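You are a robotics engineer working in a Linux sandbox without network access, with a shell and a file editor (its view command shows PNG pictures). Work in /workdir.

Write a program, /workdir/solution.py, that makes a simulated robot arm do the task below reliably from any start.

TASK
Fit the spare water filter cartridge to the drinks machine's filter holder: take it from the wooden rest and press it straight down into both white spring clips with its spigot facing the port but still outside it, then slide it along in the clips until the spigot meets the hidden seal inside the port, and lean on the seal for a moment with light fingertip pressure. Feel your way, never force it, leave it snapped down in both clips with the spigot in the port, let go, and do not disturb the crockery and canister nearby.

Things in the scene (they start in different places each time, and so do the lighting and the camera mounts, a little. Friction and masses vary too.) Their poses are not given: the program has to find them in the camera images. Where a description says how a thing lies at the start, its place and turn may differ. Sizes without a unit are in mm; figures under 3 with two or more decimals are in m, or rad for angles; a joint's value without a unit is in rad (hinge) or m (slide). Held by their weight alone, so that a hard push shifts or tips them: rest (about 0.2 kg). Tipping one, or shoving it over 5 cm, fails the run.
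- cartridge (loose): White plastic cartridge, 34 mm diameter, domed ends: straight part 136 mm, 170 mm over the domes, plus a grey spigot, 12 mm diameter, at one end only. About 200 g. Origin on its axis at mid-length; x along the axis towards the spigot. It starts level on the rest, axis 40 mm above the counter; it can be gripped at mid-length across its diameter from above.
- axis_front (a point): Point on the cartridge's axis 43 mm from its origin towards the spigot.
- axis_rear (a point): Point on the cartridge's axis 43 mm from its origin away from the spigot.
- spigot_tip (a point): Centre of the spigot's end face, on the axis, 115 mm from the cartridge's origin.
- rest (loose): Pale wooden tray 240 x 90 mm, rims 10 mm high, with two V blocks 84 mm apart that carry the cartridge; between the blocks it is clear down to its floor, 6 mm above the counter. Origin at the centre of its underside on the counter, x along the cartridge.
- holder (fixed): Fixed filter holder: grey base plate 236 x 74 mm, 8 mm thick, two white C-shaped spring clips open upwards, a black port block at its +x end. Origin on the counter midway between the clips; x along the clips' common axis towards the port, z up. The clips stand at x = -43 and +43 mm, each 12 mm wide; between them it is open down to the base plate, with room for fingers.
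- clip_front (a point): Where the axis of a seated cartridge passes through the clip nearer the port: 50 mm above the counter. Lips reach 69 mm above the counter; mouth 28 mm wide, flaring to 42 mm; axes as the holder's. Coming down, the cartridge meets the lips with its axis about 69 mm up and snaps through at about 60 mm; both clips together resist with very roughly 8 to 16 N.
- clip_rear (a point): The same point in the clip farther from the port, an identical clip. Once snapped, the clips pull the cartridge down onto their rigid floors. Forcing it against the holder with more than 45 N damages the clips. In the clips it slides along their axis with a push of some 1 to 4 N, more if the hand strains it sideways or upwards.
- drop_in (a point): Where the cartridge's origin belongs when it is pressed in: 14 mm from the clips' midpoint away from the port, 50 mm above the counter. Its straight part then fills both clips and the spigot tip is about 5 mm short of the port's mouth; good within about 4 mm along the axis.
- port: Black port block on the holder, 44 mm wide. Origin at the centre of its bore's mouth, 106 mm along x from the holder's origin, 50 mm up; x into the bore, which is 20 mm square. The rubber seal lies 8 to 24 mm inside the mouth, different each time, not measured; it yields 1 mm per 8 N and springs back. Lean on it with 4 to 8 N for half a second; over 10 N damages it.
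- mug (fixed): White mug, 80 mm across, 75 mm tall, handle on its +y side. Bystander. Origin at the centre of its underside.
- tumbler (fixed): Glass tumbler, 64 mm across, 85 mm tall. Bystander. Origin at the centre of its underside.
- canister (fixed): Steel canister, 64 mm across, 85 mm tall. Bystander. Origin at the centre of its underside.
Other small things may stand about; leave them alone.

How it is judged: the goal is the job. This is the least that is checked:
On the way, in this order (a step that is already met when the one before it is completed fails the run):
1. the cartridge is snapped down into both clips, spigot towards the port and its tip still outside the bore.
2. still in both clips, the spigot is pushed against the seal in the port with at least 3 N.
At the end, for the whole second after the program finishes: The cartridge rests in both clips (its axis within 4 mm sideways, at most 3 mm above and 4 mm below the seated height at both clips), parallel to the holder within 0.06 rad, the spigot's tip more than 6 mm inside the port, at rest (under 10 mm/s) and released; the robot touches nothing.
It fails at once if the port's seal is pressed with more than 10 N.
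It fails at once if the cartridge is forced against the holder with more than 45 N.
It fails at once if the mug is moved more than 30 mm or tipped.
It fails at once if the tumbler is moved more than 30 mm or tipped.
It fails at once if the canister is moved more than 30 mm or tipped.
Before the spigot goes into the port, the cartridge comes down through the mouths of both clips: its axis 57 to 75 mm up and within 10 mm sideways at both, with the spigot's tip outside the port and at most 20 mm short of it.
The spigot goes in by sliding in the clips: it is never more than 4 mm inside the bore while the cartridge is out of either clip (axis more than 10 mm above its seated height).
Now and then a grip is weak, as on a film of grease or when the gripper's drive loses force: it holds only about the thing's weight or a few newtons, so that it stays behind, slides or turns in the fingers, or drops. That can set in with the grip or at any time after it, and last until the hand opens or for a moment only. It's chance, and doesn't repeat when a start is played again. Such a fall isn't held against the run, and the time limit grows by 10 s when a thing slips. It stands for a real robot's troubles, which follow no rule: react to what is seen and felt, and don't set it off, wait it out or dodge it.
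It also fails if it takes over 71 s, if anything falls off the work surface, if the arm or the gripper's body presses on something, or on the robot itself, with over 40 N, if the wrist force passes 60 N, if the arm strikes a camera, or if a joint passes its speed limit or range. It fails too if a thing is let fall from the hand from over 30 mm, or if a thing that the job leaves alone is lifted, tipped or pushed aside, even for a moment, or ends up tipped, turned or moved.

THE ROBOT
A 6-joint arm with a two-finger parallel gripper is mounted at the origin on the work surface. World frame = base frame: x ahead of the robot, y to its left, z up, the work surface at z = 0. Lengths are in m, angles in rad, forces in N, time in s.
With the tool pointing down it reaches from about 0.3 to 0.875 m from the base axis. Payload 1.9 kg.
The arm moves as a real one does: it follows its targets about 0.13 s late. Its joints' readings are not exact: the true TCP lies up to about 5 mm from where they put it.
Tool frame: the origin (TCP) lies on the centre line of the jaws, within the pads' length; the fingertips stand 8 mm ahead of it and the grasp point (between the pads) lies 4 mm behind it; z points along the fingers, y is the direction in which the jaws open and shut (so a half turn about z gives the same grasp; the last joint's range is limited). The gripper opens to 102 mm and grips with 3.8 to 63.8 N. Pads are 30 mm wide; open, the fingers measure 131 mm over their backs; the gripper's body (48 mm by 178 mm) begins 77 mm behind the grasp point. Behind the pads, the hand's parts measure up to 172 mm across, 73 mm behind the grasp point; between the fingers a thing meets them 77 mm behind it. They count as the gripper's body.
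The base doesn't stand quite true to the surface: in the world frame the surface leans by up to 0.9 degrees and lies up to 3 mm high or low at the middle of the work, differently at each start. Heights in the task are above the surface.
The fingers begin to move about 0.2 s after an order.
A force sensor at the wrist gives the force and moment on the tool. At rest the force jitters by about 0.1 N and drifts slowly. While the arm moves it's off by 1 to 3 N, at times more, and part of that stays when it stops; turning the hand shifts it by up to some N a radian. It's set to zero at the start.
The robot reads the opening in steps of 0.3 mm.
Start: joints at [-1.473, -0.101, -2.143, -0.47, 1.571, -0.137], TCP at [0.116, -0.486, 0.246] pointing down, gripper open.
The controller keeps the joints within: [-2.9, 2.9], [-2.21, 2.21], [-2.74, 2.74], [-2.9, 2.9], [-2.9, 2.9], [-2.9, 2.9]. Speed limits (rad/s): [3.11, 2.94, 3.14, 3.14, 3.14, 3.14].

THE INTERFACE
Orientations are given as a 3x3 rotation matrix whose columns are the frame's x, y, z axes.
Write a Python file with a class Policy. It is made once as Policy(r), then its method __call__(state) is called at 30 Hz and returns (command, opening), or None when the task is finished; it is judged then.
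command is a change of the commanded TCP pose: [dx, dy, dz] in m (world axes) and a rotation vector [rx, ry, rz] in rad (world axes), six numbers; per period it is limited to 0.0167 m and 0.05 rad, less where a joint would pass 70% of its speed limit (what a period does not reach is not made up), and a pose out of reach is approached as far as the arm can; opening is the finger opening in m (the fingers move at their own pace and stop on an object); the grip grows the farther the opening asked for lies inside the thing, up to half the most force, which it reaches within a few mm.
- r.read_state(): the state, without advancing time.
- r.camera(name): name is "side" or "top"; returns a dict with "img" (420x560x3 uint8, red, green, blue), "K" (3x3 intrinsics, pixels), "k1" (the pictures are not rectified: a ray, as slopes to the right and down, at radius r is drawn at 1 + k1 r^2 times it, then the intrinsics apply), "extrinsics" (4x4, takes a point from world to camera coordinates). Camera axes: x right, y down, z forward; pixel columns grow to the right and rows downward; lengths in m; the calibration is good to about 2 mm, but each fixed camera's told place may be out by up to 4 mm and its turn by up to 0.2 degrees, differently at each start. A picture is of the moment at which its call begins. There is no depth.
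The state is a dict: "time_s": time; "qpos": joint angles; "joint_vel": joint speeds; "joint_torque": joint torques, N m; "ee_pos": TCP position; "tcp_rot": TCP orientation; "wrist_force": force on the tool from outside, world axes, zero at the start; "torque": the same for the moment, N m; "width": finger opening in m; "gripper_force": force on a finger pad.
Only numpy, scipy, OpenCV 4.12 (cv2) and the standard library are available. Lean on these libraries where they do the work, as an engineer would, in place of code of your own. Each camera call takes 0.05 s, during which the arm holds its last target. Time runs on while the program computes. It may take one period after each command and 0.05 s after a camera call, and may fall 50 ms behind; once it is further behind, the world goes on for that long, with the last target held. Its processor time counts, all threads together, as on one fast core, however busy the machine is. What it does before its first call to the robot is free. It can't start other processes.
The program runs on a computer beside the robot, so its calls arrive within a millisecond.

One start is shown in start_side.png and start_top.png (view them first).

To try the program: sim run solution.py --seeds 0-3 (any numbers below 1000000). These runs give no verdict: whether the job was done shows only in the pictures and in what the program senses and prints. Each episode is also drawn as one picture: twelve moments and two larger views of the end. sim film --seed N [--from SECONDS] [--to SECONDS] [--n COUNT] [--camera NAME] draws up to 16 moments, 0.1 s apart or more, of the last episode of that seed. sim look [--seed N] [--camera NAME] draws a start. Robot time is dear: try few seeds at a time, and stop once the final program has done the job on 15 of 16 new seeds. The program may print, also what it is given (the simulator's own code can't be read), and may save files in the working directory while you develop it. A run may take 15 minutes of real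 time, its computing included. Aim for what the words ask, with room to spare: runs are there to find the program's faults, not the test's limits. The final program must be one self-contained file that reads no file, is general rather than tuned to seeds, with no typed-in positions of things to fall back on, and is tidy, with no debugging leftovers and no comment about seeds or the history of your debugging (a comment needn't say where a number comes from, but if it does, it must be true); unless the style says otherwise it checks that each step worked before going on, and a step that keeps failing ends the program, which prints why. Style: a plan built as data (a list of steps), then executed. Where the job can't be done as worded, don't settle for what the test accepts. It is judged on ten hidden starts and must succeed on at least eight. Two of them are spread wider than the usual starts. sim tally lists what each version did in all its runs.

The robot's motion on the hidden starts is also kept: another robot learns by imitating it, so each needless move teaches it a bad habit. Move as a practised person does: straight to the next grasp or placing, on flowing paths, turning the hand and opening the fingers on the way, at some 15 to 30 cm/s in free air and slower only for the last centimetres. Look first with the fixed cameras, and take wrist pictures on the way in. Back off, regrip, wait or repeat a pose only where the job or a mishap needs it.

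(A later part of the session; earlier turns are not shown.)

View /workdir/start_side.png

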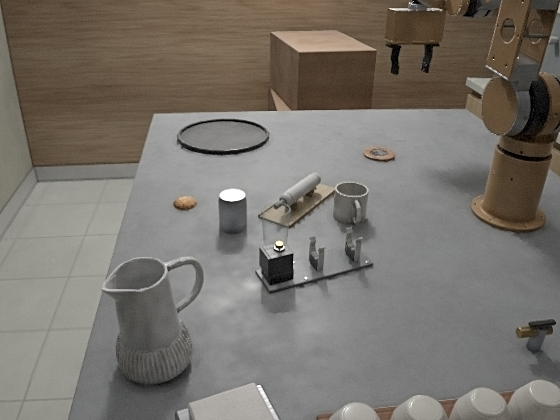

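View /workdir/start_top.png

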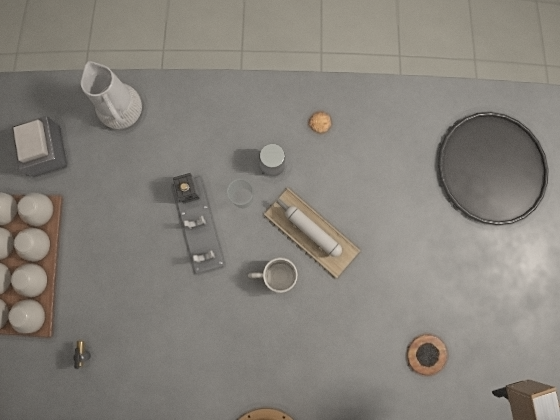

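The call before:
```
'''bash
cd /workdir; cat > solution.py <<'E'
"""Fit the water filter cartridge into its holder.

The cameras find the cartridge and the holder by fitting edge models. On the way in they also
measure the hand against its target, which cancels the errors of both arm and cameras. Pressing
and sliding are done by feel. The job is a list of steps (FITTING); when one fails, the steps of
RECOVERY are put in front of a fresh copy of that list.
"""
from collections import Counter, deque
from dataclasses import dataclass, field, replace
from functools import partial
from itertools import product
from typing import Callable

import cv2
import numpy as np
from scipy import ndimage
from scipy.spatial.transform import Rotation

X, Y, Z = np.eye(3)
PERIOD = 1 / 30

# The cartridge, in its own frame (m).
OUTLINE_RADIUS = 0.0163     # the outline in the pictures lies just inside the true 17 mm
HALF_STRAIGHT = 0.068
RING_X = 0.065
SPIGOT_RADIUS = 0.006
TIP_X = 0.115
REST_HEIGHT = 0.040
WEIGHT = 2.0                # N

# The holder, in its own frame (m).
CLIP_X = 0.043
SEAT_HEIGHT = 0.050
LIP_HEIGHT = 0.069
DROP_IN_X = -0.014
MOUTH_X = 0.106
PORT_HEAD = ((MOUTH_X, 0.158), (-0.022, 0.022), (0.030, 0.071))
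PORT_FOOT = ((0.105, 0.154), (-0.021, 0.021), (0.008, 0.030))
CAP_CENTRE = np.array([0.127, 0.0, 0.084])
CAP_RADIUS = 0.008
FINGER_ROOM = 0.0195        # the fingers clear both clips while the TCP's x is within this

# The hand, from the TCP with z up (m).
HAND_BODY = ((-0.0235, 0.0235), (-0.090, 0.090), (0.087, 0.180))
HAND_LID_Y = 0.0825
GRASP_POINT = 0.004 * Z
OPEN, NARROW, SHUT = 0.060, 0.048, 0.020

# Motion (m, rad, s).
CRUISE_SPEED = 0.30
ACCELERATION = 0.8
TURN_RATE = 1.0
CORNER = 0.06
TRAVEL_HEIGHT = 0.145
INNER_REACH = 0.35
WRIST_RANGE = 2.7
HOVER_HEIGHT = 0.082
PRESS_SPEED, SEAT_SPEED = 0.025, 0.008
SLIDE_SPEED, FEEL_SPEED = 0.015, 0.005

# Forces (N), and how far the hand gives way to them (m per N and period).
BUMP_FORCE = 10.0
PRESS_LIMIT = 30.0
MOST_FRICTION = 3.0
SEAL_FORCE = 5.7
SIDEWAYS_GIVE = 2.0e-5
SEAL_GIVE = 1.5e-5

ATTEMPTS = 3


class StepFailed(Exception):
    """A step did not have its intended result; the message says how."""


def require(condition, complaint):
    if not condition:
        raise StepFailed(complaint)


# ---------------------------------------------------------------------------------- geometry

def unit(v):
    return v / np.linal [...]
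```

```text
seed 1: ran (18.87 s, 0.16 s of it while the program computed)
  peaks (forces smoothed over 0.04 s; joint_speed as a share of its limit): {'wrist_N': 7.87, 'joint_speed': 0.28}
     hand reach [-2.5  7.6  2.3] [37.5 79.8]
    Could not carry it over the clips: the cartridge ran into something.
     cart find_again 5.6s [169.2 467.   43.9] d [ 1. -0.  2.] pitch 0.0 q 0.59 depth 178.2
     hand carry [-1.4  7.3  0.5] [52.1 60.6]
     cart carry 8.7s [-13.3  -0.9 119.7] d [ 0.3 -0.  -1. ] pitch 0.1 q 0.61 depth -4.3
     cart press 11.0s [-14.1  -2.1  51.5] d [-0.3  0.   0.2] pitch 0.2 q 0.66 depth -5.1
     cart release 17.5s [10.3 -1.7 51.2] d [-0.4  0.  -1.3] pitch 0.3 q 0.77 depth 19.3
    The cartridge is fitted.
     SUM snap 8.8 lat 4.8 | fric 1.0 seal max 5.5 total max 6.5 depth 19.7 z 52.4 y -1.7
seed 2: ran (15.65 s, 0.18 s of it while the program computed)
  peaks (forces smoothed over 0.04 s; joint_speed as a share of its limit): {'wrist_N': 7.14, 'joint_speed': 0.24}
     hand reach [6.8 6.1 2.3] [37.6 71.6]
     hand carry [3.  6.3 0.8] [39.1 62.6]
     cart carry 5.8s [-19.7  -2.1 120.7] d [-1.7 -0.   1.2] pitch 0.4 q 0.79 depth -10.7
     cart press 7.8s [-13.6  -0.2  51.2] d [ 0.5 -0.  -1.3] pitch 0.0 q 0.82 depth -4.6
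     cart release 14.3s [ 9.9  0.1 51. ] d [-0.4 -0.  -1.1] pitch -0.1 q 0.88 depth 18.9
    The cartridge is fitted.
     SUM snap 9.3 lat 4.3 | fric 0.7 seal max 5.2 total max 6.0 depth 19.3 z 52.0 y 0.2
seed 3: ran (16.27 s, 0.21 s of it while the program computed)
  peaks (forces smoothed over 0.04 s; joint_speed as a share of its limit): {'wrist_N': 7.65, 'joint_speed': 0.35}
     hand reach [-2.7  2.3  2.7] [33.7 54.8]
     hand carry [-1.4 -0.2  3.1] [45.3 55.4]
     cart carry 6.8s [-14.1  -3.1 122.4] d [-0.7 -0.   0. ] pitch -0.5 q 0.52 depth -5.1
     cart press 9.2s [-13.2  -1.7  49.7] d [ 0.2 -0.  -0.3] pitch -0.8 q 0.61 depth -4.2
     cart release 14.9s [ 7.3 -0.9 50.3] d [-0.3 -0.  -0.5] pitch -0.4 q 0.79 depth 16.3
    The cartridge is fitted.
     SUM snap 8.8 lat 4.9 | fric 1.0 seal max 5.7 total max 6.7 depth 16.6 z 50.7 y -0.9
seed 1 drawn, picture: /workdir/pics/film_17_1.png
seed 2 drawn, picture: /workdir/pics/film_17_2.png
seed 3 drawn, picture: /workdir/pics/film_17_3.png
3 run
press 9.21 [-14.03  -0.34  86.9 ] [-0.06 -0.32  5.8 ] [0.07 0.16 0.41] [ 0.01  0.01 -0.01] [ 3.   33.7  31.87] v48
press 9.31 [-14.03  -0.33  83.32] [-0.06 -0.34  4.72] [ 0.13  0.35 -0.19] [ 0.02 -0.    0.02] [ 3.   33.7  31.87] v31
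press 9.41 [-13.89  -0.47  80.9 ] [ 0.07 -0.47  4.79] [-0.    0.14 -0.05] [0.   0.   0.01] [ 3.   33.7  31.87] v23
press 9.51 [-13.81  -0.56  78.58] [ 0.16 -0.55  4.98] [ 0.09 -0.13  0.15] [-0.   -0.    0.02] [ 3.   33.7  31.87] v24
press 9.61 [-13.85  -0.52  75.98] [ 0.11 -0.53  4.88] [-0.02  0.21  0.13] [0.01 0.01 0.01] [ 3.   33.7  31.87] v27
press 9.71 [-13.92  -0.44  73.3 ] [ 0.05 -0.45  4.7 ] [0.21 0.17 0.15] [ 0.01 -0.01  0.01] [ 3.   33.7  31.87] v27
press 9.81 [-13.78  -0.86  71.11] [ 0.19 -0.77  5.01] [-0.37 -2.48  2.83] [-0.43  0.01 -0.  ] [ 3.   33.7  31.87] v20
press 9.91 [-13.59  -1.33  69.05] [ 0.38 -1.05  5.45] [-0.56 -3.19  4.99] [-0.62  0.01 -0.04] [ 3.   33.7  31.87] v22
press 10.01 [-13.47  -1.54  66.74] [ 0.5  -1.12  5.63] [-0.11 -2.04  8.17] [-0.36 -0.07 -0.01] [ 3.   33.7  31.87] v24
press 10.11 [-13.44  -1.56  64.18] [ 0.53 -1.02  5.58] [-0.02 -1.78  8.63] [-0.33 -0.15 -0.03] [ 3.   33.7  31.87] v26
press 10.21 [-13.59  -1.49  61.44] [ 0.38 -0.82  5.16] [ 0.58 -2.51  6.27] [-0.41 -0.18 -0.04] [ 3.   33.7  31.87] v28
press 10.31 [-14.02  -1.26  58.36] [-0.06 -0.38  3.61] [ 0.83 -3.94  2.45] [-0.7  -0.15 -0.04] [ 3.   33.7  31.87] v32
press 10.41 [-14.54  -1.07  55.66] [-0.57  0.09  1.88] [ 0.38 -4.8  -0.05] [-0.91 -0.08 -0.06] [ 3.   33.7  31.87] v24
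press 10.51 [-14.81  -1.07  54.08] [-0.84  0.36  1.1 ] [ 0.63 -4.42 -0.74] [-0.85 -0.04 -0.04] [ 3.   33.7  31.87] v13
press 10.61 [-14.87  -1.17  53.25] [-0.91  0.49  1.07] [ 0.3  -3.5  -1.12] [-0.69  0.03 -0.03] [ 3.   33.7  31.87] v7
press 10.71 [-14.71  -1.35  52.61] [-0.74  0.48  1.23] [-0.29 -2.46 -0.91] [-0.47  0.09 -0.01] [ 3.   33.7  31.87] v7
press 10.81 [-14.41  -1.53  51.96] [-0.44  0.4   1.38] [-0.26 -1.26 -0.63] [-0.23  0.06  0.  ] [ 3.   33.7  31.87] v7
press 10.91 [-14.12  -1.74  51.35] [-0.16  0.2   1.56] [-0.32  0.83  3.04] [ 0.2   0.22 -0.01] [ 3.   33.7  31.87] v7
slide 11.06 [-13.92  -2.25  51.57] [-0.65 -0.35 -0.36] [-0.44  1.34  2.3 ] [0.28 0.24 0.02] [ 3.   33.7  31.87] v2
slide 11.16 [-14.06  -2.04  51.71] [-2.3  -0.17 -0.32] [ 0.39  1.13 -1.1 ] [0.24 0.   0.05] [ 3.   33.7  31.87] v1
slide 11.26 [-13.49  -2.2   51.85] [-3.22 -0.38 -0.26] [-0.72  1.93 -1.75] [0.43 0.2  0.04] [ 3.   33.7  31.87] v11
slide 11.36 [-11.85  -2.19  52.36] [-3.08 -0.45  0.24] [-0.75  2.55 -2.09] [0.54 0.23 0.02] [ 3.   33.7  31.87] v19
slide 11.46 [-10.07  -2.14  52.57] [-2.78 -0.46  0.51] [-1.22  2.14 -2.  ] [0.47 0.26 0.02] [ 3.   33.7  31.87] v17
slide 11.56 [-8.41 -2.12 52.59] [-2.25 -0.49  0.59] [-1.22  1.95 -2.02] [0.45 0.26 0.02] [ 0.92 33.7  31.87] v16
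slide 11.66 [-6.98 -2.09 52.56] [-1.61 -0.52  0.62] [-1.32  1.53 -1.99] [0.39 0.26 0.  ] [ 1.17 33.7  31.87] v13
slide 11.76 [-5.96 -2.07 52.53] [-1.15 -0.55  0.64] [-1.06  1.59 -2.15] [0.34 0.26 0.02] [ 1.22 33.7  31.87] v9
slide 11.86 [-5.25 -2.05 52.51] [-0.94 -0.57  0.67] [-1.46  1.38 -1.93] [ 0.34  0.24 -0.01] [ 1.32 33.7  31.87] v6
slide 11.96 [-4.71 -2.04 52.49] [-0.9  -0.59  0.69] [-1.24  1.14 -1.83] [0.3  0.25 0.  ] [ 1.32 33.7  31.87] v5
slide 12.06 [-4.2  -2.02 52.46] [-0.89 -0.61  0.71] [-1.23  1.1  -1.7 ] [0.27 0.22 0.01] [ 1.34 33.7  31.87] v5
slide 12.16 [-3.69 -2.   52.43] [-0.88 -0.62  0.72] [-1.03  0.94 -1.79] [0.25 0.23 0.  ] [ 1.32 33.7  31.87] v5
slide 12.26 [-3.17 -1.98 52.39] [-0.86 -0.62  0.71] [-1.16  1.1  -1.61] [ 0.2   0.21 -0.  ] [ 1.27 33.7  31.87] v5
slide 12.36 [-2.66 -1.96 52.36] [-0.85 -0.62  0.7 ] [-1.09  0.75 -1.59] [ 0.19  0.23 -0.  ] [ 1.24 33.7  31.87] v5
slide 12.46 [-2.16 -1.93 52.33] [-0.85 -0.61  0.69] [-1.34  0.54 -1.34] [0.16 0.19 0.01] [ 1.21 33.7  31.87] v5
slide 12.56 [-1.67 -1.91 52.31] [-0.86 -0.6   0.68] [-1.03  0.42 -1.32] [0.12 0.21 0.  ] [ 1.19 33.7  31.87] v5
slide 12.66 [-1.17 -1.89 52.29] [-0.86 -0.6   0.67] [-1.32  0.56 -1.13] [0.1  0.19 0.01] [ 1.16 33.7  31.87] v5
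slide 12.76 [-0.67 -1.87 52.27] [-0.87 -0.6   0.66] [-1.33  0.54 -1.1 ] [0.06 0.19 0.01] [ 1.19 33.7  31.87] v5
slide 12.86 [-0.18 -1.84 52.25] [-0.87 -0.59  0.65] [-1.25  0.28 -1.32] [ 0.04  0.18 -0.  ] [ 1.15 33.7  31.87] v5
slide 12.96 [ 0.31 -1.83 52.24] [-0.88 -0.57  0.64] [-0.95  0.07 -1.32] [0.01 0.19 0.  ] [ 1.15 33.7  31.87] v5
slide 13.06 [ 0.81 -1.81 52.23] [-0.88 -0.55  0.63] [-1.2  -0.17 -1.38] [0.   0.18 0.01] [ 1.19 33.7  31.87] v5
slide 13.16 [ 1.3  -1.81 52.23] [-0.89 -0.54  0.62] [-1.32 -0.24 -1.39] [-0.03  0.2   0.01] [ 1.19 33.7  31.87] v5
slide 13.26 [ 1.8  -1.8  52.22] [-0.89 -0.53  0.6 ] [-0.97 -0.09 -1.44] [-0.03  0.2   0.  ] [ 1.18 33.7  31.87] v5
slide 13.36 [ 2.29 -1.79 52.21] [-0.9  -0.52  0.59] [-0.91 -0.37 -1.3 ] [-0.04  0.19  0.01] [ 1.2  33.7  31.87] v5
slide 13.46 [ 2.78 -1.79 52.2 ] [-0.91 -0.5   0.58] [-0.8  -0.34 -1.25] [-0.05  0.17  0.01] [ 1.21 33.7  31.87] v5
slide 13.56 [ 3.28 -1.79 52.2 ] [-0.91 -0.5   0.57] [-0.85 -0.32 -1.25] [-0.05  0.19  0.01] [ 1.09 33.7  31.87] v5
slide 13.66 [ 3.77 -1.79 52.2 ] [-0.92 -0.48  0.56] [-0.83 -0.36 -1.43] [-0.07  0.19  0.01] [ 1.04 33.7  31.87] v5
slide 13.76 [ 4.27 -1.79 52.2 ] [-0.92 -0.48  0.56] [-0.9  -0.21 -1.48] [-0.05  0.19  0.01] [ 0.97 33.7  31.87] v5
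slide 13.86 [ 4.76 -1.8  52.2 ] [-0.93 -0.48  0.55] [-0.74 -0.06 -1.95] [-0.05  0.19  0.  ] [ 0.95 33.7  31.87] v5
slide 13.96 [ 5.26 -1.8  52.2 ] [-0.93 -0.48  0.55] [-1.05 -0.03 -1.8 ] [-0.05  0.19 -0.  ] [ 0.9  33.7  31.87] v5
slide 14.06 [ 5.76 -1.8  52.21] [-0.93 -0.47  0.55] [-0.82 -0.19 -1.84] [-0.04  0.17  0.01] [ 0.86 33.7  31.87] v5
slide 14.16 [ 6.26 -1.81 52.21] [-0.93 -0.47  0.55] [-0.87 -0.09 -1.45] [-0.03  0.2   0.01] [ 0.86 33.7  31.87] v5
slide 14.26 [ 6.78 -1.8  52.22] [-0.91 -0.45  0.55] [-1.05 -0.47 -1.52] [-0.06  0.19  0.02] [ 0.85 33.7  31.87] v5
slide 14.36 [ 7.28 -1.81 52.23] [-0.91 -0.46  0.56] [-1.28 -0.24 -1.59] [-0.05  0.19  0.01] [ 0.85 33.7  31.87] v5
slide 14.46 [ 7.79 -1.81 52.23] [-0.9  -0.45  0.56] [-1.21 -0.07 -2.04] [-0.05  0.21  0.  ] [ 0.86 33.7  31.87] v5
slide 14.56 [ 8.29 -1.81 52.23] [-0.9  -0.45  0.56] [-1.08 -0.04 -1.84] [-0.05  0.18  0.02] [ 0.87 33.7  31.87] v5
slide 14.66 [ 8.79 -1.81 52.23] [-0.9  -0.45  0.56] [-1.05 -0.19 -1.83] [-0.05  0.19  0.01] [ 0.88 33.7  31.87] v5
slide 14.76 [ 9.3  -1.82 52.24] [-0.89 -0.44  0.56] [-0.9  -0.11 -1.78] [-0.07  0.21  0.01] [ 0.9  33.7  31.87] v5
slide 14.86 [ 9.8  -1.82 52.23] [-0.89 -0.43  0.56] [-0.98 -0.23 -1.63] [-0.04  0.17  0.02] [ 1.   33.7  31.87] v5
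slide 14.96 [10.3  -1.82 52.24] [-0.89 -0.43  0.56] [-1.27 -0.17 -1.7 ] [-0.04  0.21  0.02] [ 1.01 33.7  31.87] v5
slide 15.06 [10.65 -1.81 52.14] [-0.83 -0.41  0.46] [-3.29 -0.38 -0.88] [-0.08  0.64  0.01] [ 1.02 33.7  31.87] v3
slide 15.16 [10.87 -1.82 52.04] [-0.72 -0.4   0.32] [-4.9  -0.24 -0.19] [-0.03  0.88  0.02] [ 1.02 33.7  31.87] v2
slide 15.26 [10.97 -1.82 52.  ] [-0.67 -0.4   0.24] [-5.55 -0.22 -0.41] [-0.    1.01  0.04] [ 1.02 33.7  31.87] v1
lean 15.36 [11.   -1.82 51.98] [-0.69 -0.39  0.18] [-5.92 -0.17 -0.25] [-0.    1.07  0.05] [ 1.02 33.7  31.87] v0
lean 15.46 [11.02 -1.82 51.98] [-0.71 -0.38  0.13] [-5.97 -0.29 -0.13] [-0.01  1.07  0.06] [ 1.02 33.7  31.87] v0
lean 15.56 [11.03 -1.82 51.98] [-0.72 -0.37  0.08] [-6.13 -0.29 -0.12] [-0.01  1.1   0.04] [ 1.02 33.7  31.87] v0
lean 15.66 [11.05 -1.82 51.97] [-0.74 -0.36  0.02] [-6.11 -0.2  -0.09] [-0.01  1.11  0.05] [ 1.02 33.7  31.87] v0
lean 15.76 [11.06 -1.82 51.96] [-0.76 -0.35 -0.03] [-6.21 -0.18 -0.1 ] [-0.    1.13  0.05] [ 1.02 33.7  31.87] v0
lean 15.86 [11.07 -1.81 51.96] [-0.76 -0.35 -0.09] [-6.37 -0.08 -0.  ] [-0.01  1.1   0.05] [ 1.02 33.7  31.87] v0
lean 15.96 [11.07 -1.81 51.95] [-0.52 -0.34 -0.15] [-6.48 -0.19  0.18] [-0.01  1.11  0.04] [ 1.02 33.7  31.87] v0
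lean 16.06 [11.07 -1.81 51.95] [-0.28 -0.33 -0.2 ] [-6.22 -0.35 -0.01] [-0.04  1.1   0.04] [ 1.02 33.7  31.87] v0
lean 16.16 [11.07 -1.81 51.95] [-0.04 -0.32 -0.26] [-6.27 -0.27 -0.01] [-0.02  1.11  0.03] [ 1.02 33.7  31.87] v0
lean 16.26 [11.08 -1.81 52.01] [ 0.21 -0.32 -0.24] [-6.12 -0.23 -1.16] [-0.02  1.09  0.04] [ 1.02 33.7  31.87] v1
lean 16.36 [11.05 -1.78 52.11] [ 0.39 -0.28 -0.18] [-5.38 -0.79 -1.78] [-0.14  0.94  0.  ] [ 1.02 33.7  31.87] v1
lean 16.46 [10.98 -1.73 52.21] [ 0.5  -0.17 -0.09] [-4.74 -1.93 -2.32] [-0.36  0.84 -0.06] [ 1.02 33.7  31.88] v2
lean 16.56 [10.82 -1.69 52.38] [ 0.48 -0.06  0.09] [-3.32 -2.53 -3.35] [-0.5   0.59 -0.13] [ 1.02 33.7  31.88] v3
```

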